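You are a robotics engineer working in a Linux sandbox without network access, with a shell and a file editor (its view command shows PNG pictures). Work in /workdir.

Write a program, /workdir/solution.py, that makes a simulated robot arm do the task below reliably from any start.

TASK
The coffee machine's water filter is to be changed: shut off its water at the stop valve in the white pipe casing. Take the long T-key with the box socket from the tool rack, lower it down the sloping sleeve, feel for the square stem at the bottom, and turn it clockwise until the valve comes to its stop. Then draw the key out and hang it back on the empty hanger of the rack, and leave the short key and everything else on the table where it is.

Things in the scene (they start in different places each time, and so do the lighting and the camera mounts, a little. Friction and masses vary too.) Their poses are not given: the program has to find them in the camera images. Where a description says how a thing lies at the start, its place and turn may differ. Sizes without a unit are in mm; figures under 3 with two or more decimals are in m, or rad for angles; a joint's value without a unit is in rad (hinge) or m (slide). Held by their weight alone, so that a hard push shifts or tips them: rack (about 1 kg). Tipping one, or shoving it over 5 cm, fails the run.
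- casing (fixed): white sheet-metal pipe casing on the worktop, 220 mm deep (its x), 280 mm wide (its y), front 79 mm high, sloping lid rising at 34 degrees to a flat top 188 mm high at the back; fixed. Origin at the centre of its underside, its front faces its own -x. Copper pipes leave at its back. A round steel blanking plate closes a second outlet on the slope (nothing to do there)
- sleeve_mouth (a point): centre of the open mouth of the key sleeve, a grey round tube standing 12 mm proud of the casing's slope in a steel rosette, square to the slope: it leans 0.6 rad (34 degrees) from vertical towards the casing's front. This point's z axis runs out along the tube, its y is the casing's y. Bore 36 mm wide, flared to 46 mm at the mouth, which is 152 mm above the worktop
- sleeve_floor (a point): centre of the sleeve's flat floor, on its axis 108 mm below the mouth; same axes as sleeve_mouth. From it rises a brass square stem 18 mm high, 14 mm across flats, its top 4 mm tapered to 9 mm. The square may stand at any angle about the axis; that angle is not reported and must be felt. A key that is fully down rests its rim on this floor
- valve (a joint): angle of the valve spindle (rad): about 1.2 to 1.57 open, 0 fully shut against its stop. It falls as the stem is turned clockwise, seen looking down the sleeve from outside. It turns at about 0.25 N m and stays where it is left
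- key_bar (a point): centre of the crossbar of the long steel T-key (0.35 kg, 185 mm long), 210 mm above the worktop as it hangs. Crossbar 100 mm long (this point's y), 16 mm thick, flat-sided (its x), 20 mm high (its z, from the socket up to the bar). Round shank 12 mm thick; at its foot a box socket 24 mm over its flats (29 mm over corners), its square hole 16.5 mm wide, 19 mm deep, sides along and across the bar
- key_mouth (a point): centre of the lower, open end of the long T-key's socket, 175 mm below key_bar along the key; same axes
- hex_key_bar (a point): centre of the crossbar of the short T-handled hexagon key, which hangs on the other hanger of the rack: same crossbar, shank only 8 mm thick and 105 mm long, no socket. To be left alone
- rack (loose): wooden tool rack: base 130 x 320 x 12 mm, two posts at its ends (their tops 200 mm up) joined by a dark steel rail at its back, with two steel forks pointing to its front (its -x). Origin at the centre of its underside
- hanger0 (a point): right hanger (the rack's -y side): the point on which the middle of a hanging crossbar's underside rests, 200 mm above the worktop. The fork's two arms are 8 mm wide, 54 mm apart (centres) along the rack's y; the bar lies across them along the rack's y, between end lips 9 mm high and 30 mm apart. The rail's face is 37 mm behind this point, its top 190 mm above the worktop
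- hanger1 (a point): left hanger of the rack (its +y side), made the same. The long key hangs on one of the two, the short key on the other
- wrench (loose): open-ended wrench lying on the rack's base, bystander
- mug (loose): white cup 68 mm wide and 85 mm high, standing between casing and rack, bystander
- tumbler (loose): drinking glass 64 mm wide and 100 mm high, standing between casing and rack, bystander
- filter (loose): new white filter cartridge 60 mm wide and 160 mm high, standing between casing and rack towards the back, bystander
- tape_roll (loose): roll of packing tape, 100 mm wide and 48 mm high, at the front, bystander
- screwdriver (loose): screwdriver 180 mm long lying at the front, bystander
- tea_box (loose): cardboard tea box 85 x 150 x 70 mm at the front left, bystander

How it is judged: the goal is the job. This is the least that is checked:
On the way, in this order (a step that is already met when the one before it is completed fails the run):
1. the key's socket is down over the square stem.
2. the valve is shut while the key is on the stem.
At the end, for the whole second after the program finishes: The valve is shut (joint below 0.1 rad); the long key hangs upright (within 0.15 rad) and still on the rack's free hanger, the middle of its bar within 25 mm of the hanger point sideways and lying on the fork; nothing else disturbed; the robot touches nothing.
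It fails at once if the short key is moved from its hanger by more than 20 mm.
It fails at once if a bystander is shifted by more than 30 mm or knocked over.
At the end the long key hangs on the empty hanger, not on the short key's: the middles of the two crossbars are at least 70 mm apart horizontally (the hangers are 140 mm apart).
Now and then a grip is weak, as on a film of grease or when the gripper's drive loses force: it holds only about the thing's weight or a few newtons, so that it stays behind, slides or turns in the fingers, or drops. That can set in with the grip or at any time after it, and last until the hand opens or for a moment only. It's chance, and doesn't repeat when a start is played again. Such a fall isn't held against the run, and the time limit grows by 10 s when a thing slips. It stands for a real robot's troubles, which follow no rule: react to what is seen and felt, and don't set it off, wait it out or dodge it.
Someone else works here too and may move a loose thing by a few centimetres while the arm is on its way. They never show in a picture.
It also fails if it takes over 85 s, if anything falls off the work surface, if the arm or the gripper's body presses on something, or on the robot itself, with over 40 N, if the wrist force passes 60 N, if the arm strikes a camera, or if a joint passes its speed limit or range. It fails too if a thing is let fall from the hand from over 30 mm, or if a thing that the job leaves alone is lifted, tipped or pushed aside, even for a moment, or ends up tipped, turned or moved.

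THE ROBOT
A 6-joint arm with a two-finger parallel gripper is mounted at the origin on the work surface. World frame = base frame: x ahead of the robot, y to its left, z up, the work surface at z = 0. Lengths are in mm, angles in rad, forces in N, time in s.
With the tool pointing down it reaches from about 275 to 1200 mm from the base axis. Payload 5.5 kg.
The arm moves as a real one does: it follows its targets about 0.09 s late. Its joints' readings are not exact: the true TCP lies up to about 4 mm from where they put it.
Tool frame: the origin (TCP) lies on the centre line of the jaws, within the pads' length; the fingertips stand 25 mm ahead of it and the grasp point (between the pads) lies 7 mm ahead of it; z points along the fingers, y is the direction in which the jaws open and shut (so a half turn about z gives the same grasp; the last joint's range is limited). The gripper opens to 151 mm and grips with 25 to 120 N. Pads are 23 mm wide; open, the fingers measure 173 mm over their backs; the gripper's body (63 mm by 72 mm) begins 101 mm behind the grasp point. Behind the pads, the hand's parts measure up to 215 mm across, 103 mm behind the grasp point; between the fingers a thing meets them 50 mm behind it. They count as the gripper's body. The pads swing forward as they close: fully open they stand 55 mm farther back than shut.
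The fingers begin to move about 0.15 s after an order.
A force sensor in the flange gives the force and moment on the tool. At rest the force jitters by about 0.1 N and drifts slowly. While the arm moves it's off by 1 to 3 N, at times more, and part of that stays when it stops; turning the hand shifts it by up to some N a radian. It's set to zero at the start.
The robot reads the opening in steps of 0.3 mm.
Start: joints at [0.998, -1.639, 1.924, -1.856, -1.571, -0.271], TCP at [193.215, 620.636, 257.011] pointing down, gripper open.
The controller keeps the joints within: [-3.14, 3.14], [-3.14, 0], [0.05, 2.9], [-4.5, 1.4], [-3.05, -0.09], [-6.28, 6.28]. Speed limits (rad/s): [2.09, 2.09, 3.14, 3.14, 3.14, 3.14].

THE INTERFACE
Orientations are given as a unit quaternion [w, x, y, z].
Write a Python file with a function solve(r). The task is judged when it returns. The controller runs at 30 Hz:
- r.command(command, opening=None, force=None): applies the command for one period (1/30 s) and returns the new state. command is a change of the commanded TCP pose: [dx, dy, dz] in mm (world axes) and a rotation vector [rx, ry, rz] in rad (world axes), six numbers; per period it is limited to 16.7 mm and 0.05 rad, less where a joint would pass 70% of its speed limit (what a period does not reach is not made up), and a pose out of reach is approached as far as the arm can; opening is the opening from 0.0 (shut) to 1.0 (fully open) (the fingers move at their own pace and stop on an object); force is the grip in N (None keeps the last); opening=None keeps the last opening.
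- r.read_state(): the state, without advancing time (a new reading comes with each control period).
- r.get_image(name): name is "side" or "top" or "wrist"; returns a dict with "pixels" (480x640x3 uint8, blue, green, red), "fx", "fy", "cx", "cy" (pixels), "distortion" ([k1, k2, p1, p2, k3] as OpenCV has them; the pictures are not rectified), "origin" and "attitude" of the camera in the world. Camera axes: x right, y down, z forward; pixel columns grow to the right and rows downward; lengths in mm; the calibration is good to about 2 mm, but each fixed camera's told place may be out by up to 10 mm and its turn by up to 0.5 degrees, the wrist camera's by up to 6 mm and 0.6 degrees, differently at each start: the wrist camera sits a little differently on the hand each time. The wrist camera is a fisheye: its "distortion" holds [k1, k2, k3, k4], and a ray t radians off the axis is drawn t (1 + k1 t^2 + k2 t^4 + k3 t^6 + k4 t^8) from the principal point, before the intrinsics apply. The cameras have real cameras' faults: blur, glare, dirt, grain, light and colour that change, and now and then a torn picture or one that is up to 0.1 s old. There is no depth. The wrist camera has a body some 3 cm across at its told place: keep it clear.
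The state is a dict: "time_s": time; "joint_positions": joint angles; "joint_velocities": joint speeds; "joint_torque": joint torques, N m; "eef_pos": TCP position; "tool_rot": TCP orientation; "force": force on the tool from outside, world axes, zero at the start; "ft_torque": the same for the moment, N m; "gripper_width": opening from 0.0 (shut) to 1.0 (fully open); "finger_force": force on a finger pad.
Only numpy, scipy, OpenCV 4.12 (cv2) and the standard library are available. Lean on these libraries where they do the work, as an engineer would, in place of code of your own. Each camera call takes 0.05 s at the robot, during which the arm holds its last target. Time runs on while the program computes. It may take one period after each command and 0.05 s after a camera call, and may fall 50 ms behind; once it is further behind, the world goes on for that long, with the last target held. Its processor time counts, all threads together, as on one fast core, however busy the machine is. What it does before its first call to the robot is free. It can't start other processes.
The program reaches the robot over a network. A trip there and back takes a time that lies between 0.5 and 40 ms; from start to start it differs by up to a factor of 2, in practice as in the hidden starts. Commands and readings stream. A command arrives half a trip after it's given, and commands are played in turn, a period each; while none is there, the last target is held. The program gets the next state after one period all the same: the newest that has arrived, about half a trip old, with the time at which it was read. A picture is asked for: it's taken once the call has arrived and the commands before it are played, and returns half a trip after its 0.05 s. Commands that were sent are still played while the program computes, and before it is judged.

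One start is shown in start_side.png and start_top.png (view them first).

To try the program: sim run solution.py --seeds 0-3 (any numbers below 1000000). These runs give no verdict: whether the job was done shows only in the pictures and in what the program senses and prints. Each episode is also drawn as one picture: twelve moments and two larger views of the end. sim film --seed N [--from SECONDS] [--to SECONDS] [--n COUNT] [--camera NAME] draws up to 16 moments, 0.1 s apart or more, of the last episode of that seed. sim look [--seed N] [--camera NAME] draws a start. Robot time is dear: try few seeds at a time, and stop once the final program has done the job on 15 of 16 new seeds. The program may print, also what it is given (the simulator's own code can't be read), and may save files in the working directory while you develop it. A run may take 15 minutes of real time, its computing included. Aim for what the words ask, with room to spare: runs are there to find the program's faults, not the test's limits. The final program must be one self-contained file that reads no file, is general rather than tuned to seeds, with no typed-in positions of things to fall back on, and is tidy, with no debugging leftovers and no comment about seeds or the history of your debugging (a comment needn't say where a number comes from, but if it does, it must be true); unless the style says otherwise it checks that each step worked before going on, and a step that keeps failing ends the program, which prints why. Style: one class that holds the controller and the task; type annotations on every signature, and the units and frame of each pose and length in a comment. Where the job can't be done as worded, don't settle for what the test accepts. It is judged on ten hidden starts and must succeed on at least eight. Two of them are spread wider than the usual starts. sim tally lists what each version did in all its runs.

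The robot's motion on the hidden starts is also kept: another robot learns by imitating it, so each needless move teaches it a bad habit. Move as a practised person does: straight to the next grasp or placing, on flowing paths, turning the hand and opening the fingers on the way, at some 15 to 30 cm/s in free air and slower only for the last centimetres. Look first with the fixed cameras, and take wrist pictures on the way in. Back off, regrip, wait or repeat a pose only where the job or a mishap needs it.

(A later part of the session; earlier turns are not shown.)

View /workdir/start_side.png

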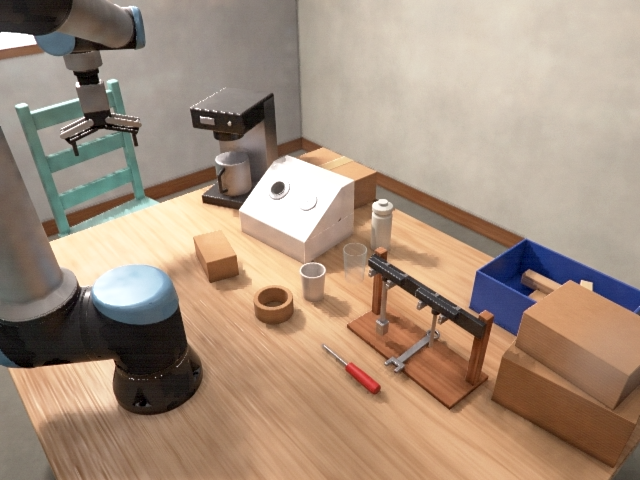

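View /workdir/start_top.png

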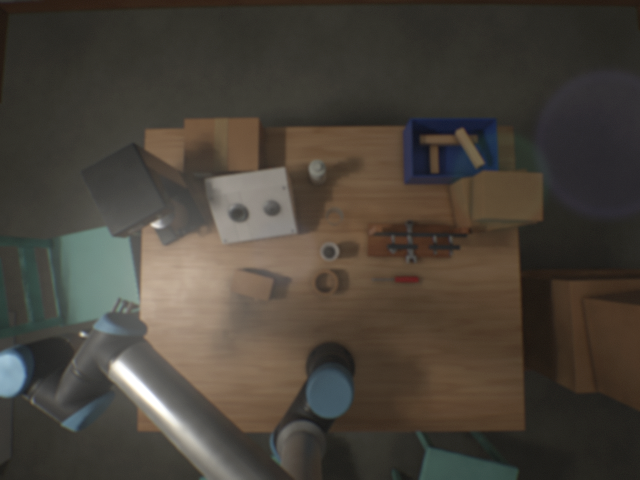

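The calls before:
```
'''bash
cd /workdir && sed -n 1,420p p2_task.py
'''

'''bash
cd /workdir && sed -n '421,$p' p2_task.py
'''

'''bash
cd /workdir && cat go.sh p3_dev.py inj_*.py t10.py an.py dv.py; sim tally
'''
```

```text


def match(view: Record, model: Record, frame: Array) -> float:
    """How well (at most 1) the model's edges match the picture at a pose."""
    return float(shift_scores(view, model, frame, np.zeros((1, 2)))[0])


def track(view: Record, model: Record, frame: Array, reach: float) -> tuple[float, Array]:
    """Score and pose of a thing standing on the worktop within reach (mm) of a known pose."""
    start = pose((*frame[:2, 3], 0), (0, 0, yaw_of(frame)))
    turns = 0.05 * np.arange(-(reach // 14), reach // 14 + 1)
    _, frame = search(view, model, start, (reach, reach), max(3.0, reach / 18), turns)[0]
    _, frame = fit(view, model, frame, (6, 6, 4, 0.008, 0.008, 0.04))
    return match(view, model, frame), frame


def locate(views: Sequence[Record], model: Record, clear_of: Array | None = None) -> list[Array]:
    """A thing's pose as each fixed camera shows it, searched for over the worktop ahead of the robot."""
    results = []
    for view in views:
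        found = []
        for x, y in product((440, 680), (-400, -135, 135, 400)):
            found += search(view, model, pose((x, y, 0)), (120, 136), 8, np.arange(-1.04, 1.05, 0.08))
        kept = []
        for _, frame in sorted(found, key=lambda item: -item[0]):
            free = clear_of is None or apart(frame, clear_of) > 220
            if free and len(kept) < 3 and all(apart(frame, other) > 25 for other in kept):
                kept.append(frame)
        results += [[track(each, model, frame, 33) for each in views] for frame in kept]
        best = max(results, key=lambda result: sum(score for score, _ in result))
        if min(score for score, _ in best) > 0.27:
            break
    top_score, surest = max(best, key=lambda item: item[0])
    if top_score < 0.25:
        raise RuntimeError("the fixed cameras do not show the rack and the casing")
    return [frame if score > 0.2 else surest for score, frame in best]


def socket_signs(view: Record, rack: Array, hanger: int) -> tuple[float, float, float]:
    """Signs of a socket under a hanger: how well its edges match, how much redder the rack's base is
    than that spot (NaN if either is hidden), and how red the base is."""
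    centre = HANGING[hanger]
    model = joined(SOCKET, placed(FULL_RACK, pose(-centre), 0))
    edges, _ = search(view, model, rack @ pose(centre), (3, 3), 1, [0.0])[0]
    eye = apply(np.linalg.inv(rack), view.camera[:3, 3])
    solids = np.vstack([FULL_RACK.solids, view.screen.solids @ rack])
    spot = centre + list(product((-6, 0, 6), (-6, 0, 6), range(-170, -151, 6)))
    base = np.array(list(product(range(-55, 56, 10), np.sign(centre[1]) * np.arange(30, 131, 10), [12.5])))
    redness = []
    for points, least in ((spot, 22), (base, 12)):
        points = points[~hidden(solids, eye, points)]
        if len(points) < least:
            return edges, np.nan, np.nan
        tones = sample(view, project(view, apply(rack, points))[None])[0]
        redness.append(float(np.median(tones[:, 2] - tones[:, 1])))
    return edges, redness[1] - redness[0], redness[1]


def bar_slide(view: Record, key: Array, expected: float) -> float | None:
    """How far (mm along the shank, up positive) the held crossbar lies from a key pose,
    judged by its far end, which shows between the fingers."""
    slides = np.arange(-26, 16, 0.5)
    points = np.array([(x, -49.2, 9.5 + slide) for slide in slides for x in (-4, -2, 0, 2)])
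    profile = sample(view, project(view, apply(key, points)).reshape(len(slides), -1, 2))
    contrast = np.median(np.linalg.norm(profile[4:] - profile[:-4], axis=2), axis=1)
    ends = slides[2 + find_peaks(contrast, height=max(0.14, 0.35 * contrast.max()))[0]]
    unmoved = ends[np.abs(ends - expected) <= 2.5]
    return next(map(float, [*unmoved, *ends]), None)


# ---------------------------------------------------------------- the robot

PERIOD = 1 / 30  # s
FULL_OPENING = 151.0  # mm
OPEN = 38.0  # mm: passes the crossbar and stays clear of the rail
GRIP = 100.0  # N
FREE_SPEED = 280.0  # mm/s
FREE_TURN = 1.2  # rad/s
SMOOTHING = np.hanning(14)[1:-1] / np.hanning(14).sum()  # weights that round a path's corners
WRIST_BACK = 374.0  # mm from the TCP back to the wrist's centre
WRIST_OFFSET = 174.2  # mm: the wrist's centre can come no closer to the base axis
HOLD = pose((0, 0, 2), (np.pi / np.sqrt(2), np.pi / np.sqrt(2), 0))  # tool pose in the key frame
SAG = 2.5  # mm that the socket hangs downhill when the key leans like the sleeve
SENSOR_BACK = 257.0  # mm from the TCP back to the force sensor
RESTING_LEAN = 0.14  # rad that the key leans off the sleeve's axis when left in it
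ATTEMPTS = 5


def wrist_radius(tool: Array) -> float:
    """Distance (mm) of the wrist's centre from the base axis at a tool pose."""
    return float(np.linalg.norm(tool[:2, 3] - WRIST_BACK * tool[:2, 2]))


def base_angle(tool: Array) -> float:
    """Angle (rad) of the arm's first joint at a tool pose."""
    x, y = tool[:2, 3] - WRIST_BACK * tool[:2, 2]
    return float(np.arctan2(y, x) - np.arcsin(min(1.0, WRIST_OFFSET / wrist_radius(tool))))


class ValveTask:
    """Controller and task: fetch the long key, shut the valve, hang the key back.

    A mishap raises InterruptedError; the job then goes on from where the key is.
    What cannot be mended raises RuntimeError.
    """

    def __init__(self, robot: Any) -> None:
        self.robot = robot
        self.state = robot.read_state()
        self.target = self.hand()  # commanded tool pose
        self.trail = deque([self.target] * len(SMOOTHING), len(SMOOTHING))  # tool poses before smoothing
        self.wrenches = deque(maxlen=6)  # latest readings of force (N) and moment (N m), world axes
        self.opening = FULL_OPENING  # commanded, mm
        self.told_mount = self.mount = pose()  # wrist camera in the tool frame: as told, as measured
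        # The scene.
        self.rack = self.casing = self.key = pose()  # poses; the key's is where it was last seen resting
        self.evidence = 0.0  # for the long key's being on hanger 1 rather than on hanger 0
        self.half_turn = 0.0  # rad, 0 or pi: which way round the hand works at the rack
        # The grip.
        self.holding = self.weak = False
        self.grip = HOLD  # tool pose in the key frame when the fingers closed
        self.feeble_periods = 0
        self.held_width = 0.0  # mm
        self.slide = 0.0  # mm that the key has slid along its shank in the fingers, up positive
        self.doubt = 0.0  # mm that it may have slid out since it was last seen
        # The key in the sleeve.
        self.shut = self.stop_felt = False
        self.turned = 0.0  # rad that the valve has been felt to turn
        self.depth = 0.0  # mm of the socket's rim below the mouth
        self.spin = 0.0  # rad, clockwise, from the bar lying along the casing's y
        self.aside = np.zeros(2)  # mm off the axis, sleeve's x and y
        self.centring = None  # mm still to move away from the bore's wall, once that has been touched
        self.relief = 0.0  # rad less lean at the mouth, to keep the wrist off the base axis
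        self.tare = np.zeros(6)  # force (N) and moment (N m) without contact, world axes, at full lean

    # ------------------------------------------------------------ sensing

    def hand(self) -> Array:
        """Measured tool pose."""
        return told_pose(self.state["eef_pos"], self.state["tool_rot"])

    def width(self) -> float:
        """Measured opening, mm."""
        return self.state["gripper_width"] * FULL_OPENING

    def wrench(self, count: int) -> Array:
        """Mean of the latest readings of force (N) and moment (N m), world axes."""
        return np.mean(list(self.wrenches)[-count:], axis=0)

    def watch_grip(self) -> None:
        """Notice a key that is lost, weakly held, or has moved in the fingers."""
        width = self.width()
        if width < 3:
            self.holding = False
            raise InterruptedError("the key has left the fingers")
        feeble = self.state["finger_force"] < GRIP / 3 or width > 17
        self.feeble_periods = self.feeble_periods + 1 if feeble else 0
        self.weak |= self.feeble_periods > 4
        if abs(width - self.held_width) > 0.7:
            self.held_width, self.doubt = width, 10.0

    # ------------------------------------------------------------ moving

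    def step(self, goal: Array) -> None:
        """Command a tool pose for one period."""
        shift, turn = goal[:3, 3] - self.target[:3, 3], turn_between(self.target, goal)
        self.state = self.robot.command(np.r_[shift, turn], self.opening / FULL_OPENING, GRIP)
        self.target = goal
        self.wrenches.append(np.r_[self.state["force"], self.state["ft_torque"]])
        if self.holding:
            self.watch_grip()

    def lead(self, point: Array) -> None:
        """Add a tool pose to the path, and command the smoothed path for one period."""
        self.trail.append(point)
        mean = np.tensordot(SMOOTHING, self.trail, 1)
        u, _, v = np.linalg.svd(mean[:3, :3])
        mean[:3, :3] = u @ v
        self.step(mean)

    def glide(self, goal: Array, speed: float = FREE_SPEED, short: float = 0.0) -> None:
        """Head for a tool pose at speed mm/s, up to short mm before it. The next move flows on from there."""
        while True:
            here = self.trail[-1]
            shift, turn = goal[:3, 3] - here[:3, 3], turn_between(here, goal)
            distance, angle = np.linalg.norm(shift), np.linalg.norm(turn)
            if distance < short or distance + 100 * angle < 0.01:
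                return
            swing = abs(base_angle(advanced(here, shift / 100, turn / 100)) - base_angle(here)) * 100
            time = max(distance / speed, angle / FREE_TURN, swing / 1.1, (swing + angle) / 1.8)
            periods = np.ceil(time / PERIOD)
            self.lead(advanced(here, shift / periods, turn / periods))

    def settle(self, periods: int = len(SMOOTHING)) -> None:
        """Let the path run out."""
        for _ in range(periods):
            self.lead(self.trail[-1])

    def steer(self, goal: Array) -> None:
        """Command a tool pose for one period without smoothing, as feeling needs."""
        self.trail.extend([goal] * len(SMOOTHING))
        self.step(goal)

    def grasp(self, grip: Array = HOLD, speed: float = 80.0) -> None:
        """Come down at speed mm/s to a tool pose given in the resting key's frame, and close the fingers."""
        self.grip = grip
        self.glide(self.key @ grip, speed)
        self.settle(6)
        self.opening = 0.0
        for _ in range(30):
            self.settle(1)
            if self.state["finger_force"] > 0.8 * GRIP:
                break
        self.settle(1)
        if self.state["finger_force"] < GRIP / 2 or not 5 < self.width() < 17:
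            raise InterruptedError("the fingers have no firm hold of the key")
        self.holding, self.weak, self.feeble_periods = True, False, 0
        self.held_width, self.slide, self.doubt = self.width(), 0.0, 0.0

    def release(self, opening: float = OPEN) -> None:
        """Open the fingers (mm) until they are clear of the crossbar."""
        self.holding, self.opening, self.slide, self.grip = False, opening, 0.0, HOLD
        for _ in range(25):
            self.settle(1)
            if self.width() > 22:
                return
        raise RuntimeError("the fingers do not open")

    # ------------------------------------------------------------ places

    @property
    def hanger(self) -> int:
        """The long key's hanger."""
        return int(self.evidence > 0)

    def hold(self) -> Array:
        """Tool pose in the key frame, as the key now lies in the fingers."""
        return pose((0, 0, -self.slide)) @ self.grip

    def at_hanger(self, front: float = 0.0, toward: float = 0.0, up: float = 0.0) -> Array:
        """Tool pose with the key off its hanging place: mm to the rack's front, along it toward the casing, up."""
        side = np.sign((np.linalg.inv(self.rack) @ self.casing)[1, 3])
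        place = HANGING[self.hanger] + (-front, side * toward, up)
        return self.rack @ pose(place, (0, 0, self.half_turn)) @ self.hold()

    def sleeve(self) -> Array:
        """Pose of the sleeve's mouth, z out along the tube."""
        return self.casing @ pose(MOUTH, (0, -SLOPE, 0))

    def key_in_sleeve(self, depth: float, lean: float = 0.0) -> Array:
        """Key pose with the socket's rim depth mm below the mouth, leaning lean rad further than usual."""
        lean -= self.relief * np.interp(depth, (20, 85), (1, 0))
        rim = self.sleeve() @ pose((self.aside[0] + SAG, self.aside[1], -depth), (0, -lean, 0))
        return rim @ pose((0, 0, KEY_LENGTH), (0, 0, -self.spin))

    def in_sleeve(self, depth: float, lean: float = 0.0) -> Array:
        """Tool pose that holds the key so (mm, rad)."""
        return self.key_in_sleeve(depth, lean) @ self.hold()

    def over_sleeve(self) -> Array:
        """Tool pose with the socket clear above the casing, not yet leaning fully."""
        rim = self.casing @ pose(MOUTH + (-30, 0, 75), (0, -0.7 * (SLOPE - self.relief), 0))
        return rim @ pose((0, 0, KEY_LENGTH), (0, 0, -self.spin)) @ self.hold()

    # ------------------------------------------------------------ looking

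    def survey(self) -> None:
        """Find casing and rack with the fixed cameras."""
        top, side = (make_view(self.robot.get_image(name), 0.8) for name in ("top", "side"))
        casings = locate((top, side), CASING)
        side.screen = placed(CASING, casings[1], 0)
        racks = locate((top, side), FULL_RACK, casings[0])
        self.casing, self.rack = upright(casings[0]), upright(racks[0])
        signs = [socket_signs(side, racks[1], hanger) for hanger in (0, 1)]
        edges, paler, _ = np.nan_to_num(np.subtract(signs[1], signs[0]))
        self.evidence = float(np.clip(edges + 1.5 * paler, -0.35, 0.35))

    def calibrate(self) -> None:
        """Measure the wrist camera's place on the hand from the open fingers in its picture."""
        view = make_view(self.robot.get_image("wrist"), 0.7)
        self.told_mount = view.camera = np.linalg.inv(self.hand()) @ view.camera
        fits = [fit(view, OUTLINE, pose(start), (3, 3, 3, 0.005, 0.005, 0.005), (5, 4, 3, 2, 2))
                for start in product((-4, 0, 4), repeat=3)]
        share, offset = max(fits, key=lambda item: item[0])
        if share < 0.5:
            raise RuntimeError("the wrist camera does not show the fingers")
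        self.mount = np.linalg.inv(offset) @ self.told_mount

    def wrist_view(self) -> Record:
        """A wrist picture, with what hand and key hide in it. It also shows how the held key lies."""
        view = make_view(self.robot.get_image("wrist"), 0.7)
        hand = view.camera @ np.linalg.inv(self.told_mount)
        view.camera = hand @ self.mount
        view.screen = placed(hand_model(self.width()), hand, 0)
        if self.holding:
            slide = bar_slide(view, hand @ np.linalg.inv(HOLD), self.slide) if self.grip is HOLD else None
            if slide is not None and slide < self.slide + 3:  # in free air a key only slides out
                if self.doubt or slide < self.slide - 2.5:
                    self.depth += self.slide - slide
                    self.slide = slide
                self.doubt = 0.0
            view.screen = joined(view.screen, placed(LONG_KEY, hand @ np.linalg.inv(self.hold()), 0))
        return view

    def look_at_rack(self, reach: float = 45.0) -> Record | None:
        """Find the rack within reach mm of where it was; gives the picture if that worked."""
        view = self.wrist_view()
        short_bar = placed(BAR, pose(HANGING[1 - self.hanger]), 0.5)
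        score, rack = track(view, joined(RACK, short_bar) if self.holding else FULL_RACK, self.rack, reach)
        if score < 0.33:
            return None
        view.rack = rack
        self.rack = upright(rack @ pose(HANGING[self.hanger])) @ pose(-HANGING[self.hanger])
        self.rack[2, 3] = np.clip(self.rack[2, 3], -3, 3)
        return view

    def look_for_socket(self) -> None:
        """Find the rack, and weigh under which hanger the socket covers the red of its base."""
        view = self.look_at_rack(80)
        for hanger in (0, 1) if view else ():
            sight = view.camera[:3, 3] - apply(view.rack, HANGING[hanger] - (0, 0, KEY_LENGTH))
            _, paler, red = socket_signs(view, view.rack, hanger)
            if red > 0.12 and np.linalg.norm(sight[:2]) < 0.8 * sight[2]:
                self.evidence += (2 * hanger - 1) * float(np.clip(2 * (paler / red - 0.25), -0.45, 0.45))

    def look_at_hanger(self) -> Array | None:
        """Pose of the long key's hanging place, if a wrist picture shows the rack."""
        return self.rack @ pose(HANGING[self.hanger]) if self.look_at_rack(60) else None

    def look_at_hanging_key(self) -> Array | None:
        """Pose of the long key on its hanger, if a picture from above shows it there."""
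        view = self.look_at_rack()
        if view is None:
            return None
        view.screen = NOTHING
        hanging = self.rack @ pose(HANGING[self.hanger], (0, 0, self.half_turn))
        _, key = search(view, BAR, hanging, (8, 9), 1, np.arange(-0.12, 0.13, 0.04))[0]
        _, key = fit(view, BAR, key, (4, 4, 0.3, 0.002, 0.002, 0.04), (3, 2, 2))
        if match(view, BAR, key) < 0.3:
            return None
        self.key = upright(key)
        return self.key

    def look_at_key_in_sleeve(self) -> Array | None:
        """Pose of the key left leaning in the sleeve, if a wrist picture shows it."""
        view = self.wrist_view()
        view.screen = NOTHING
        fits = []
        for depth, lean in ((SLEEVE_DEPTH + 1, RESTING_LEAN), (SLEEVE_DEPTH - 13, 1.3 * RESTING_LEAN)):
            start = self.key_in_sleeve(depth, lean)
            _, key = search(view, BAR, start, (18, 18), 1.5, np.arange(-0.8, 0.81, 0.06))[0]
            _, key = fit(view, BAR, key, (5, 5, 0.5, 0.01, 0.01, 0.05), (4, 3, 2, 2))
            fits.append((match(view, BAR, key) - 0.015 * apart(key, start), key))
        score, key = max(fits, key=lambda item: item[0])
        if score < 0.2:
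            return None
        shank = key[:3, 3] - apply(self.sleeve(), np.array([0, 0, 15 - SLEEVE_DEPTH]))
        lean = Rotation.align_vectors(shank, key[:3, 2])[0].as_rotvec()
        self.key = advanced(key, np.zeros(3), lean)
        return self.key

    def look_at_sleeve(self) -> Array | None:
        """Pose of the sleeve's mouth, if a wrist picture shows the casing."""
        score, casing = track(self.wrist_view(), CASING, self.casing, 42)
        if score < 0.35:
            return None
        self.casing = upright(casing @ pose(MOUTH)) @ pose(-MOUTH)
        return self.sleeve()

    def close_in(self, look: Callable[[], Array | None], place: Callable[[], Array], speed: float,
                 last: Array | None, what: str, within: float = 4.5) -> None:
        """Go to a tool pose near a thing at speed mm/s, until a look finds it within some mm of the last."""
        for attempt in range(5):
            self.glide(place(), speed)
            if attempt:
                self.settle(8)
            seen = look()
            if seen is not None and last is not None and apart(seen, last) < within:
                return
            last = seen
        raise RuntimeError(f"the wrist camera does not show {what}")

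    # ------------------------------------------------------------ at the rack

    def choose_key(self) -> None:
        """Come in past the rack's front, from where the socket shows, and stop short of the long key."""
        self.opening = OPEN
        self.glide(self.rack @ pose((-150, 60, 320)) @ HOLD)
        self.look_for_socket()
        self.glide(self.at_hanger(front=55, up=100))
        self.look_for_socket()
        for y in (-70, -30, -110):
            if abs(self.evidence) > 0.5:
                return
            self.glide(self.rack @ pose((-140, y, 300)) @ HOLD)
            self.settle()
            self.look_for_socket()
        if abs(self.evidence) < 0.3:
            raise RuntimeError("cannot tell the long key from the short one")

    def take_from_rack(self) -> None:
        """Grasp the hanging key and lift it off the fork."""
        self.key = self.at_hanger() @ np.linalg.inv(HOLD)
        self.glide(self.at_hanger(up=80), 220)
        self.glide(self.at_hanger(up=58), 130)
        self.close_in(self.look_at_hanging_key, lambda: self.key @ pose((0, 0, 42)) @ HOLD, 65,
                      self.look_at_hanging_key(), "the long key on its hanger")
        self.grasp()
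        self.glide(self.key @ pose((0, 0, 29)) @ HOLD, 75)
        self.wrist_view()
        if self.weak or self.slide < -4:
            self.doubt = 20.0 + self.slide
            self.put_on_fork()
            raise InterruptedError("the key slid as it was lifted")

    def put_on_fork(self) -> None:
        """Lower the key from just above its hanger until the fork carries it, and let go."""
        for _ in range(3):
            self.glide(self.at_hanger(up=9 + self.doubt), 55)
            self.settle(6)
```

```text
            free, up = self.wrench(4)[2], self.target[2, 3] - self.at_hanger()[2, 3]
            while self.wrench(1)[2] - free < 2.5 and up > -7:
                up -= np.interp(up - self.doubt, (3, 10), (10, 30)) * PERIOD
                self.steer(self.at_hanger(up=up))
            if up < 5 + self.doubt or self.weak:
                self.glide(self.at_hanger(up=up + 0.8), 10)
                self.release()
                return
            self.glide(self.at_hanger(up=28), 60)
            self.settle()
            self.look_at_rack()
        raise RuntimeError("the key does not go down between the fork's lips")

    def hang_key(self) -> None:
        """Carry the key from the sleeve's mouth to the empty hanger and leave it there."""
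        self.glide(self.over_sleeve(), 220)
        self.half_turn = 0.0
        if np.linalg.norm(turn_between(self.trail[-1], self.at_hanger())) > 2:
            self.half_turn = np.pi
        self.close_in(self.look_at_hanger, lambda: self.at_hanger(85, 45, 205), FREE_SPEED,
                      self.at_hanger(), "the rack", 15)
        self.glide(self.at_hanger(65, 10, 120), 240)
        self.glide(self.at_hanger(45, 0, 55), 180)
        self.close_in(self.look_at_hanger, lambda: self.at_hanger(up=30), 110, self.look_at_hanger(), "the hanger")
        self.put_on_fork()

    def leave_key(self) -> None:
        """Rise from the key and see that it hangs on its hanger."""
        self.glide(pose((0, 0, 65)) @ self.trail[-1], 160)
        self.settle()
        for _ in range(3):
            key = self.look_at_hanging_key()
            if key is not None and apart(key, self.at_hanger()) < 15:
                return
        raise InterruptedError("the key does not lie well on its hanger")

    # ------------------------------------------------------------ in the sleeve

    def feel(self, speed: float, rate: float) -> tuple[float, float]:
        """One period of advancing (mm/s) and turning clockwise (rad/s), yielding to side loads on the socket.

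        Gives the force against the advance (N) and the moment against the turn (N m).
        """
        axes = self.sleeve()[:3, :3]
        load = self.wrench(2) - self.tare * self.tare_scale()
        push, moment = load[:3] @ axes[:, 2], load[3:] @ axes
        lever = (self.rim(self.target) - apply(self.target, np.array([0, 0, -SENSOR_BACK]))) @ axes / 1000
        sideways = np.cross(moment, lever)[:2] / (lever @ lever)
        size = np.linalg.norm(sideways)
        if size > 0.6:
            self.aside += sideways / size * min(2.5 * (size - 0.6), 12.0) * PERIOD
        if self.centring is not None:
            self.aside += 0.15 * self.centring
            self.centring *= 0.85
        elif size > 0.9 and speed > 0 and self.depth < 80:
            self.centring = 3.0 * sideways / size
        self.depth += speed * PERIOD
        self.spin += rate * PERIOD
        self.steer(self.in_sleeve(self.depth))
        return float(push), float(moment[2])

    def tare_scale(self) -> Array:
        """Factors on the tare: the moment of the hand's weight grows with the hand's lean."""
        return np.repeat([1.0, np.linalg.norm(self.hand()[:2, 2]) / np.sin(SLOPE)], 3)

    def rim(self, tool: Array) -> Array:
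        """Centre of the held key's rim (mm, world) at a tool pose."""
        return apply(tool @ np.linalg.inv(self.hold()), np.array([0, 0, -KEY_LENGTH]))

    def rim_in_sleeve(self) -> Array:
        """Centre of the held key's rim as commanded, in the sleeve's frame (mm, z out of the tube)."""
        return apply(np.linalg.inv(self.sleeve()), self.rim(self.target))

    def carry_to_sleeve(self) -> None:
        """Take the key out through the fork's front and over to the casing."""
        self.spin, self.aside, self.relief = self.half_turn, np.zeros(2), 0.0
        while wrist_radius(self.in_sleeve(-45)) < 225 and self.relief < 0.2:
            self.relief += 0.02
        self.glide(self.key @ pose((0, 0, 45)) @ self.hold(), 150)
        self.glide(self.at_hanger(50, 0, 85), 220)
        self.glide(self.at_hanger(80, 45, 205))
        self.line_up()

    def line_up(self) -> None:
        """Bring the socket to the sleeve's mouth, and note what the force sensor reads without contact."""
        self.glide(self.over_sleeve(), short=70)
        self.look_at_sleeve()
        self.glide(self.over_sleeve())
        self.glide(self.in_sleeve(-45), 180)
        self.glide(self.in_sleeve(-28), 85)
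        self.close_in(self.look_at_sleeve, lambda: self.in_sleeve(-15 - self.doubt), 45,
                      self.look_at_sleeve(), "the sleeve")
        self.glide(self.in_sleeve(-6 - self.doubt), 35)
        self.settle(2)
        self.depth, self.centring = -self.rim_in_sleeve()[2], None
        self.tare = self.wrench(4) / self.tare_scale()

    def pace(self, depths: Sequence[float], speeds: Sequence[float]) -> float:
        """Speed (mm/s) that a table gives for the depth (mm), slow wherever the socket may really be."""
        return float(np.interp(self.depth + np.linspace(0, self.doubt, 4), depths, speeds).min())

    def lower_key(self) -> None:
        """Lower the socket down the sleeve to just above the stem, slowly through the mouth."""
        push, blocked = 0.0, 0
        while self.depth + self.doubt < 89:
            speed = self.pace((-15, -4, 2, 14, 71, 89), (35, 13, 13, 105, 105, 8))
            push, _ = self.feel(speed * np.interp(push, (3, 7, 15), (1, 0, -0.3)), 0.0)
            blocked += push > 4
            if blocked > 45:
                raise InterruptedError("the socket is blocked on its way down the sleeve")
        if self.doubt:
            self.wrist_view()

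    def seat_key(self) -> None:
        """Press lightly and turn until the socket finds the square, then push it down to the floor.

        Once the square bites, turning on would work the valve with the socket half on,
        so from then on the hand only turns to take the load off.
        """
        push, moment = self.feel(0.0, 0.0)
        idle, rate = moment, 0.0  # moment (N m) without load; rad/s
        bite = None  # period and depth (mm) of the last progress since the square bit
        for period in range(300):
            twist = moment - idle
            if push > 7 and self.depth > SLEEVE_DEPTH - 3.5 and abs(twist) < 0.1:
                return
            if self.depth > SLEEVE_DEPTH + 10 or self.weak:
                break
            if bite is None and push > 1.2 and abs(twist) > 0.12 or self.depth > (bite[1] + 1 if bite else 100.5):
                bite = period, self.depth
            stalled = bite and period > bite[0] + 25 and abs(twist) < 0.1
            if bite and not stalled:
                wanted = np.clip(-4 * twist, -0.6, 0.6) * (abs(twist) > 0.05)
            else:
                wanted = 0.8 * np.clip((push - 1.2) / 2.5, 0, 1)
            rate += 0.4 * (wanted - rate)
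            if push < 1.2 and abs(twist) < 0.05:
                idle += 0.1 * twist
            elif abs(twist) < 0.1:
                idle += np.sign(twist) * min(abs(twist), 0.25 * abs(rate) * PERIOD)
            free = self.pace((96, 99, 102, 105), (7, 16, 16, 7))
            speeds = (free, 5, 0, -6) if bite else (free, 1.6, 0, -6)
            push, moment = self.feel(np.interp(push, (1.2, 3, 14 if bite else 7, 25), speeds), rate)
        raise InterruptedError("the socket was not felt to go down over the stem")

    def turn_valve(self) -> None:
        """Turn clockwise to the stop, then take the load off the stem.

        The sensor's zero wanders as the hand turns, so only steps in the moment count:
        the first is the stem taking up the socket's play, the second is the stop.
        """
        if self.slide < -10:
            raise InterruptedError("the key hangs at the fingertips")
        start, floor, rate = self.spin, self.depth - 1.3, 0.0
        idle = float((self.wrench(6) - self.tare)[3:] @ self.sleeve()[:3, 2])  # N m
        readings = [(start - 0.12, idle)]
        engaged = None  # spin (rad) at which the stem began to turn
        before = self.turned
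        while True:
            turned = 0.0 if engaged is None else self.spin - engaged
            self.turned = before + turned
            if self.weak:
                raise InterruptedError("the grip gave way")
            if turned > 1.85 or engaged is None and self.spin > start + 0.8:
                raise InterruptedError("the valve's stop was not felt")
            rate = min(rate + 0.15, 0.5 if before else np.interp(turned, (0.9, 1.15), (0.9, 0.5)))
            _, moment = self.feel(-10.0 if self.depth > floor else 0.0, rate)
            earlier = float(np.median([value for spin, value in readings if spin < self.spin - 0.11][-6:]))
            readings.append((self.spin, moment))
            if engaged is None and moment > earlier + 0.12:
                engaged, idle = self.spin, earlier
            if moment > (earlier + 0.13 if turned > 0.35 else idle + 0.45):
                break
        self.shut, self.stop_felt = self.turned > 0.9 or self.stop_felt, True
        for _ in range(10):
            self.feel(0.0, -0.75)
        if not self.shut:
            raise InterruptedError("the valve stopped early")

    def draw_key(self) -> None:
        """Draw the key out along the sleeve, turning its bar level once it is off the stem."""
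        level, checked = np.pi * round(self.spin / np.pi), self.depth < 60
        slide = self.slide
        while self.depth > -10:
            rate = np.clip(5 * (level - self.spin), -1.3, 1.3) * np.interp(self.depth, (70, 83), (1, 0))
            self.feel(np.interp(self.depth, (75, 90, 100, 108), (-130, -60, -45, -20)), rate)
            if self.depth < 60 and not checked:
                checked = True
                self.wrist_view()
                if self.weak or self.slide < min(slide - 4, -8):
                    raise InterruptedError("the key slid as it was drawn out")
        self.spin = level

    def regrip_in_sleeve(self) -> None:
        """Leave the key resting in the sleeve, if it is still held, and take it afresh by its crossbar."""
        back = 30.0 if self.grip is HOLD else 90.0  # mm to clear the key
        if self.holding:
            push = 0.0
            while push < 3 and self.depth < SLEEVE_DEPTH - 3:
                push, _ = self.feel(self.pace((70, 88), (70, 8)), 0.0)
            self.depth -= 1.5
            self.glide(self.in_sleeve(self.depth, 0.85 * RESTING_LEAN), 60)
            self.settle(8)
        self.release(55.0)
        self.aside = np.zeros(2)
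        self.key = self.key_in_sleeve(SLEEVE_DEPTH - 10, RESTING_LEAN)
        self.glide(self.trail[-1] @ pose((0, 0, -back)), 150)
        if back > 30:
            self.glide(self.key @ pose((0, 0, 95)) @ HOLD)
        self.close_in(self.look_at_key_in_sleeve, lambda: self.key @ pose((0, 0, 50)) @ HOLD, 100, None,
                      "the key in the sleeve", 7)
        self.opening = OPEN
        self.grasp()
        bar = (np.linalg.inv(self.sleeve()) @ self.key)[:2, 1]
        self.spin += (np.arctan2(bar[0], bar[1]) - self.spin + np.pi) % (2 * np.pi) - np.pi
        self.glide(self.in_sleeve(-self.rim_in_sleeve()[2] - 2), 60)
        self.depth = 84.0
        self.glide(self.in_sleeve(self.depth), 40)
        self.settle(16)
        self.tare = self.wrench(5) / self.tare_scale()

    # ------------------------------------------------------------ a key that has dropped

    def find_dropped_key(self) -> Array:
        """Pose of the lying frame of a key that has dropped onto the worktop below the hand."""
        below = self.target[:2, 3]
        for shift in ((0, -70), (-60, 60), (-60, -200)):
            self.glide(pose((*(below + shift), 370)) @ HOLD)
            self.settle(16)
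            view = self.wrist_view()
            view.screen = joined(view.screen, placed(CASING, self.casing, 0))
            found = []
            for tile in product(range(-200, 101, 100), range(-200, 201, 100)):
                found += search(view, LYING_KEY, pose((*(below + tile), 0)), (52, 52), 4,
                                np.arange(0, 2 * np.pi, 0.09))[:2]
            fits = [fit(view, LYING_KEY, frame, LYING_SPREAD)[1]
                    for _, frame in sorted(found, key=lambda item: -item[0])[:10]]
            lying = max(fits, key=lambda frame: match(view, LYING_KEY, frame))
            if match(view, LYING_KEY, lying) > 0.4:
                return lying
        raise RuntimeError("the key has dropped and is not to be seen lying on the worktop")

    def look_at_lying_key(self) -> Array | None:
        """Pose of the key on the worktop, if a wrist picture shows it near where it was."""
        view = self.wrist_view()
        _, lying = search(view, LYING_KEY, self.key @ np.linalg.inv(LYING), (12, 12), 2, (-0.05, 0, 0.05))[0]
        _, lying = fit(view, LYING_KEY, lying, LYING_SPREAD)
        if match(view, LYING_KEY, lying) < 0.3:
            return None
        self.key = lying @ LYING
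        return self.key

    def shank_grip(self) -> Array:
        """Tool pose in the lying key's frame for a grasp of its shank that is in reach and has room."""
        fixtures = joined(placed(CASING, self.casing, 0), placed(FULL_RACK, self.rack, 0)).solids
        corners = np.array(list(product((-25, 25), (-50, 0, 50), range(-200, 0, 25))))
        for lean in (0.45, 0.2):
            grips = [pose((0, 0, -45), (0, -np.pi / 2 - lean, 0)) @ pose((0, 0, -17), (0, 0, roll)) for roll in (0, np.pi)]
            grip = min(grips, key=lambda each: np.linalg.norm(turn_between(self.target, self.key @ each)))
            points = apply(self.key @ grip, corners)
            room = (fixtures @ np.c_[points, np.ones(len(points))].T).max(axis=1).min()
            if room > 10 and wrist_radius(self.key @ grip @ pose((0, 0, -110))) > 200:
                return grip
        raise RuntimeError("the key has dropped where the hand cannot get at it")

    def stand_key_in_sleeve(self) -> None:
        """Pick a dropped key up by its shank and put it into the sleeve, where its crossbar can be taken."""
        self.key = self.find_dropped_key() @ LYING
        grip = self.shank_grip()
        self.opening = 30.0
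        self.glide(pose((0, 0, 110)) @ self.key @ grip @ pose((0, 0, -110)))
        self.close_in(self.look_at_lying_key, lambda: self.key @ grip @ pose((0, 0, -100)), 200, None,
                      "the dropped key")
        self.glide(self.key @ grip @ pose((0, 0, -25)), 120)
        self.settle(8)
        free, gap = self.wrench(4)[2], 25.0
        while gap > -3 and self.wrench(1)[2] - free < 4:
            gap -= np.interp(gap, (5, 20), (9, 25)) * PERIOD
            self.steer(self.key @ grip @ pose((0, 0, -gap)))
        if gap > 6:
            raise RuntimeError("something lies in the way of the dropped key")
        self.grasp(grip @ pose((0, 0, -max(gap + 2.5, 0))), 20)
        self.glide(pose((0, 0, 330)) @ self.trail[-1], 200)
        self.settle()
        view = self.wrist_view()
        view.screen = placed(hand_model(self.width()), self.hand(), 0)
        _, key = fit(view, LONG_KEY, self.hand() @ np.linalg.inv(self.grip), (3, 0.5, 3, 0.01, 0.06, 0.03), (9, 6, 4, 2, 2))
        self.grip = np.linalg.inv(key) @ self.hand()
        self.spin, self.aside, self.relief = 0.0, np.zeros(2), 0.0
        self.glide(pose((0, 0, 60)) @ self.over_sleeve())
        self.line_up()
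        self.lower_key()
        self.regrip_in_sleeve()

    # ------------------------------------------------------------ the job

    def recover(self) -> None:
        """After a mishap, get a fresh grip in the sleeve or stand ready for one at the rack."""
        self.settle()
        *across, out = self.rim_in_sleeve()
        if np.linalg.norm(across) < 25 and out < (-35 if self.holding else 10):
            self.regrip_in_sleeve()
            return
        if self.holding:
            self.draw_key()
            self.hang_key()
        self.release()
        if apart(self.target, self.at_hanger()) > 25:
            self.glide(pose((0, 0, max(0.0, 300 - self.target[2, 3]))) @ self.trail[-1])
            self.stand_key_in_sleeve()

    def carry_on(self) -> None:
        """Do what is left of the job."""
        if not self.holding:
            self.take_from_rack()
            if self.shut:
                self.put_on_fork()
            else:
                self.carry_to_sleeve()
        if not self.shut:
            self.lower_key()
            self.seat_key()
            self.turn_valve()
        if self.holding:
            self.draw_key()
            self.hang_key()
        self.leave_key()

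    def run(self) -> None:
        """The whole job."""
        persist(self.survey)
        persist(self.calibrate)
        self.choose_key()
        for attempt in range(ATTEMPTS):
            try:
                if attempt:
                    self.recover()
                self.carry_on()
                print("Done: the valve is at its stop and the key is back on its hanger.")
                return
            except InterruptedError as mishap:
                print(f"Mishap at {self.state['time_s']:.1f} s: {mishap}.")
        raise RuntimeError(f"{ATTEMPTS} attempts have failed")


def persist(look: Callable[[], None]) -> None:
    """Repeat a look that fails, as one picture may be torn or dazzled."""
    for _ in range(2):
        with suppress(RuntimeError):
            return look()
    return look()


def solve(r: Any) -> None:
    """Do the job; if a step keeps failing, stop and say why."""
    try:
        ValveTask(r).run()
    except RuntimeError as error:
        print(f"Stopped: {error}.")
```

```text
#!/bin/bash
cd /workdir; cat p1_vision.py p2_task.py > solution.py; cat solution.py p3_dev.py $2 > dev.py
sim run dev.py --seeds $1 > run.log; cat run.log >> all.log; python3 -c "
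from lib import *
getlog('run.log','run')"; grep -v "  \. \|printed\|KEY\|drawn" run.log | sed 's/peaks.*limit)://'

import pickle, traceback
INJECT=None
class Rec:
    def __init__(s, r): s.r=r; s.log=[]; s.pics=[]; s.hook=None
    def read_state(s): return s.r.read_state()
    def command(s,c,o=None,f=None):
        if s.hook: o,f=s.hook(o,f)
        st=s.r.command(c,o,f); s.log.append(dict(st,cmd=np.array(c),op=o)); return st
    def get_image(s,n):
        a=s.r.read_state(); im=s.r.get_image(n); s.pics.append(dict(im=im,name=n,before=a,i=len(s.log))); return im
def _log(self,*a): print("%.2f" % self.state["time_s"], *[np.round(x, 2) if not isinstance(x, str) else x for x in a])
def _wrap(name,f):
    old=getattr(ValveTask,name)
    def new(self,*a,**k):
        self.phase=name if name[:4] not in('look','feel','watc','wris','gras') else getattr(self,'phase','')
        o=old(self,*a,**k); f(self,o); return o
    setattr(ValveTask,name,new)
def _n(self,o): self.robot.log[-1]['note']=(self.depth,self.spin,*self.aside,*o,0,0)
_wrap('feel',_n)
_pp=lambda n:(lambda s,o:_log(s,' .',n,'None' if o is None else o[:3,3],'slide',s.slide,'hand',s.hand()[:3,3].round()))
for n in('look_at_hanger','look_at_hanging_key','look_at_key_in_sleeve','look_at_sleeve'): _wrap(n,_pp(n))
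_wrap('survey',lambda s,o:_log(s,' . survey',s.evidence,s.rack[:2,3],s.casing[:2,3]))
_wrap('look_for_socket',lambda s,o:_log(s,' . evidence',s.evidence,s.rack[:2,3]))
_wrap('choose_key',lambda s,o:_log(s,'chosen',s.evidence))
_wrap('grasp',lambda s,o:_log(s,'grasp',s.width(),s.state['finger_force']))
_wrap('carry_to_sleeve',lambda s,o:_log(s,'mouth slide',s.slide,'relief',s.relief))
_wrap('seat_key',lambda s,o:_log(s,'seated',s.depth,s.spin,s.aside,'wall' if s.centring is not None else ''))
_wrap('turn_valve',lambda s,o:_log(s,'shut',s.spin,s.aside))
_wrap('put_on_fork',lambda s,o:_log(s,'put',s.target[2,3]-s.at_hanger()[2,3]))
_wrap('leave_key',lambda s,o:_log(s,'left',(np.linalg.inv(s.rack)@s.key)[:2,3]-HANGING[s.hanger][:2],'drift',s.target[:3,3]-s.hand()[:3,3]))
for n in('take_from_rack','lower_key','draw_key','hang_key','regrip_in_sleeve'): _wrap(n,lambda s,o:None)
def _w(s,o):
    now=np.array([s.width(),s.state['finger_force']])
    if np.any(abs(now-getattr(s,'last',now))>(.7,15)): _log(s,'EVENT',s.phase,now,s.state['eef_pos'].round()); s.last=now
    if not hasattr(s,'last'): s.last=now
_wrap('watch_grip',_w)
def solve(r):
    np.set_printoptions(suppress=True,linewidth=200)
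    R=Rec(r)
    try:
        T=ValveTask(R)
        if INJECT: R.hook=INJECT(T)
        T.run()
    except RuntimeError as e:
        print('Stopped',e)
        for n in('top','side','wrist'):R.get_image(n)
    except Exception: print(traceback.format_exc())
    k='%d'%abs(R.pics[0]['im']['origin'][0]*1000)
    pickle.dump(dict(log=R.log,pics=R.pics),open('/workdir/data/s_%s.pkl'%k,'wb')); print('KEY',k)
def INJECT(T):
    st={'on':None,'done':False}
    def hook(o,f):
        t=T.state['time_s']
        if st['on'] is None and T.holding and (T.phase=='carry_to_sleeve' and T.state['eef_pos'][2]>405): st['on']=t; print('INJECT',round(t,2))
        if st['on'] is not None and not st['done']:
            if o>0 or t>st['on']+0.5: st['done']=True
            else: return 20/151,f
        return o,f
    return hook
def INJECT(T):
    st={'on':None,'done':False}
    def hook(o,f):
        t=T.state['time_s']
        if st['on'] is None and T.holding and (T.phase=='take_from_rack'): st['on']=t; print('INJECT',round(t,2))
        if st['on'] is not None and not st['done']:
            if o>0 or t>st['on']+0.8: st['done']=True
            else: return 19/151,f
        return o,f
    return hook
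def INJECT(T):
    st={'on':None,'done':False}
    def hook(o,f):
        t=T.state['time_s']
        if st['on'] is None and T.holding and (T.phase=='draw_key'): st['on']=t; print('INJECT',round(t,2))
        if st['on'] is not None and not st['done']:
            if o>0 or t>st['on']+0.9: st['done']=True
            else: return 19/151,f
        return o,f
    return hook
def INJECT(T):
    st={'on':None,'done':False}
    def hook(o,f):
        t=T.state['time_s']
        if st['on'] is None and T.holding and (T.phase=='turn_valve' and T.spin>0.9): st['on']=t; print('INJECT',round(t,2))
        if st['on'] is not None and not st['done']:
            if o>0 or t>st['on']+99: st['done']=True
            else: return 18/151,f
        return o,f
    return hook
from an import *
co=pickle.load(open('data/coarse.pkl','rb'));A=[]
print(S.apply(S.LYING,np.array([[0,0,0],[0,0,-175.],[1,0,0]])))
g=S.pose((0,0,-45),(0,-np.pi/2-.45,0))@S.pose((0,0,-17));print(S.LYING@g)
for seed,below in ((16,(457,-118)),):
    d,V=episode(seed)
    for v in V[-7:-4]:
        t=time.process_time();found=[]
        for tile in product(range(-200,101,100),range(-200,201,100)):
            found+=S.search(v,S.LYING_KEY,S.pose((*(np.array(below)+tile),0)),(52,52),4,np.arange(0,2*np.pi,.09))[:2]
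        fs=[S.fit(v,S.LYING_KEY,f,S.LYING_SPREAD)[1] for _,f in sorted(found,key=lambda a:-a[0])[:10]]
        print(time.process_time()-t,[(round(S.match(v,S.LYING_KEY,f),2),p6(f).round()) for f in fs[:5]])
        f=max(fs,key=lambda f:S.match(v,S.LYING_KEY,f));A.append(overlay(v.p['im'],v,[(S.LYING_KEY,f,(0,255,0))],S))
mont(A,3)
from dv import *
import importlib,sys,io,contextlib
import dev as S
from itertools import product
from scipy.optimize import least_squares
def episode(seed):
    d=pickle.load(open('data/run_%02d.pkl'%seed,'rb'))
    P=[p for p in d['pics'] if p['name']=='wrist']
    v=S.make_view(P[0]['im'],.7);T=S.told_pose(P[0]['before']['eef_pos'],P[0]['before']['tool_rot']);C=np.linalg.inv(T)@v.camera;v.camera=C
    q,f=max((S.fit(v,S.outline_model(),S.pose(s),(3,3,3,.005,.005,.005),(5,4,3,2,2)) for s in product((-4,0,4),repeat=3)),key=lambda a:a[0])
    M=np.linalg.inv(f)@C;V=[]
    for p in P[1:]:
        v=S.make_view(p['im'],.7);v.hand=v.camera@np.linalg.inv(C);v.camera=v.hand@M;v.w=p['before']['gripper_width']*151
        v.screen=S.placed(S.hand_model(v.w),v.hand,0);v.p=p;V.append(v)
    return d,V
from lib import *
import time
def overlay(im,view,items,S,crop=None,s=3):
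    px=(255*(im['pixels']/255.)**.6).astype(np.uint8);allp=[]
    for m,f,c in items:
        e=S.seen_edges(view,m,f)
        allp.append((S.project(view,S.apply(f,e[:,:3])) if len(e) else np.zeros((0,2)),c))
    if crop is None:
        q=np.vstack([a for a,c in allp]);c=(q.min(0)+q.max(0))/2 if len(q) else np.array([320,240]);crop=(int(np.clip(c[0]-100,0,440)),int(np.clip(c[1]-100,0,280)),200,200)
    x,y,w,h=crop;o=cv2.resize(px[y:y+h,x:x+w],None,fx=s,fy=s,interpolation=cv2.INTER_CUBIC)
    for p,c in allp:
        for u in (p-(x,y)+.5)*s-.5: cv2.circle(o,tuple(np.round(u*16).astype(int)),16,c,-1,cv2.LINE_AA,4)
    return o
def mont(ims,n,name='pics/a.png'):
    ims=list(ims)
    while len(ims)%n: ims.append(ims[0]*0)
    cv2.imwrite(name,np.vstack([np.hstack(ims[j:j+n]) for j in range(0,len(ims),n)]))
def p6(f): return np.r_[f[:3,3],np.degrees(Rot.from_matrix(f[:3,:3]).as_euler('xyz'))]
version 1, cap.py: 2 runs, on seeds 0-1; peak wrist force 0 N, highest fall 0 mm, largest shift of a thing to be left alone 0 mm
version 2, cap.py: 48 runs, on seeds 0-47; peak wrist force 0 N, highest fall 0 mm, largest shift of a thing to be left alone 0 mm
version 3, ex1.py: 1 runs, on seeds 1; peak wrist force 6 N, highest fall 0 mm, largest shift of a thing to be left alone 0 mm
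version 4, dev.py: 1 runs, on seeds 2; peak wrist force 21 N, highest fall 0 mm, largest shift of a thing to be left alone 0 mm
version 5, dev.py: 4 runs, on seeds 0-1,3-4; peak wrist force 45 N, highest fall 0 mm, largest shift of a thing to be left alone 0 mm
version 6, dev.py: 8 runs, on seeds 0,5-10,12; peak wrist force 22 N, highest fall 0 mm, largest shift of a thing to be left alone 100 mm
version 7, dev.py: 4 runs, on seeds 0,11-12,28; peak wrist force 20 N, highest fall 0 mm, largest shift of a thing to be left alone 0 mm
version 8, dev.py: 1 runs, on seeds 13; peak wrist force 17 N, highest fall 0 mm, largest shift of a thing to be left alone 0 mm
version 9, dev.py: 1 runs, on seeds 14; peak wrist force 23 N, highest fall 0 mm, largest shift of a thing to be left alone 0 mm
version 10, dev.py: 1 runs, on seeds 15; peak wrist force 61 N, highest fall 0 mm, largest shift of a thing to be left alone 0 mm
version 11, dev.py: 2 runs, on seeds 16-17; peak wrist force 12 N, highest fall 185 mm, largest shift of a thing to be left alone 39 mm
The program as it stands hasn't run.
```

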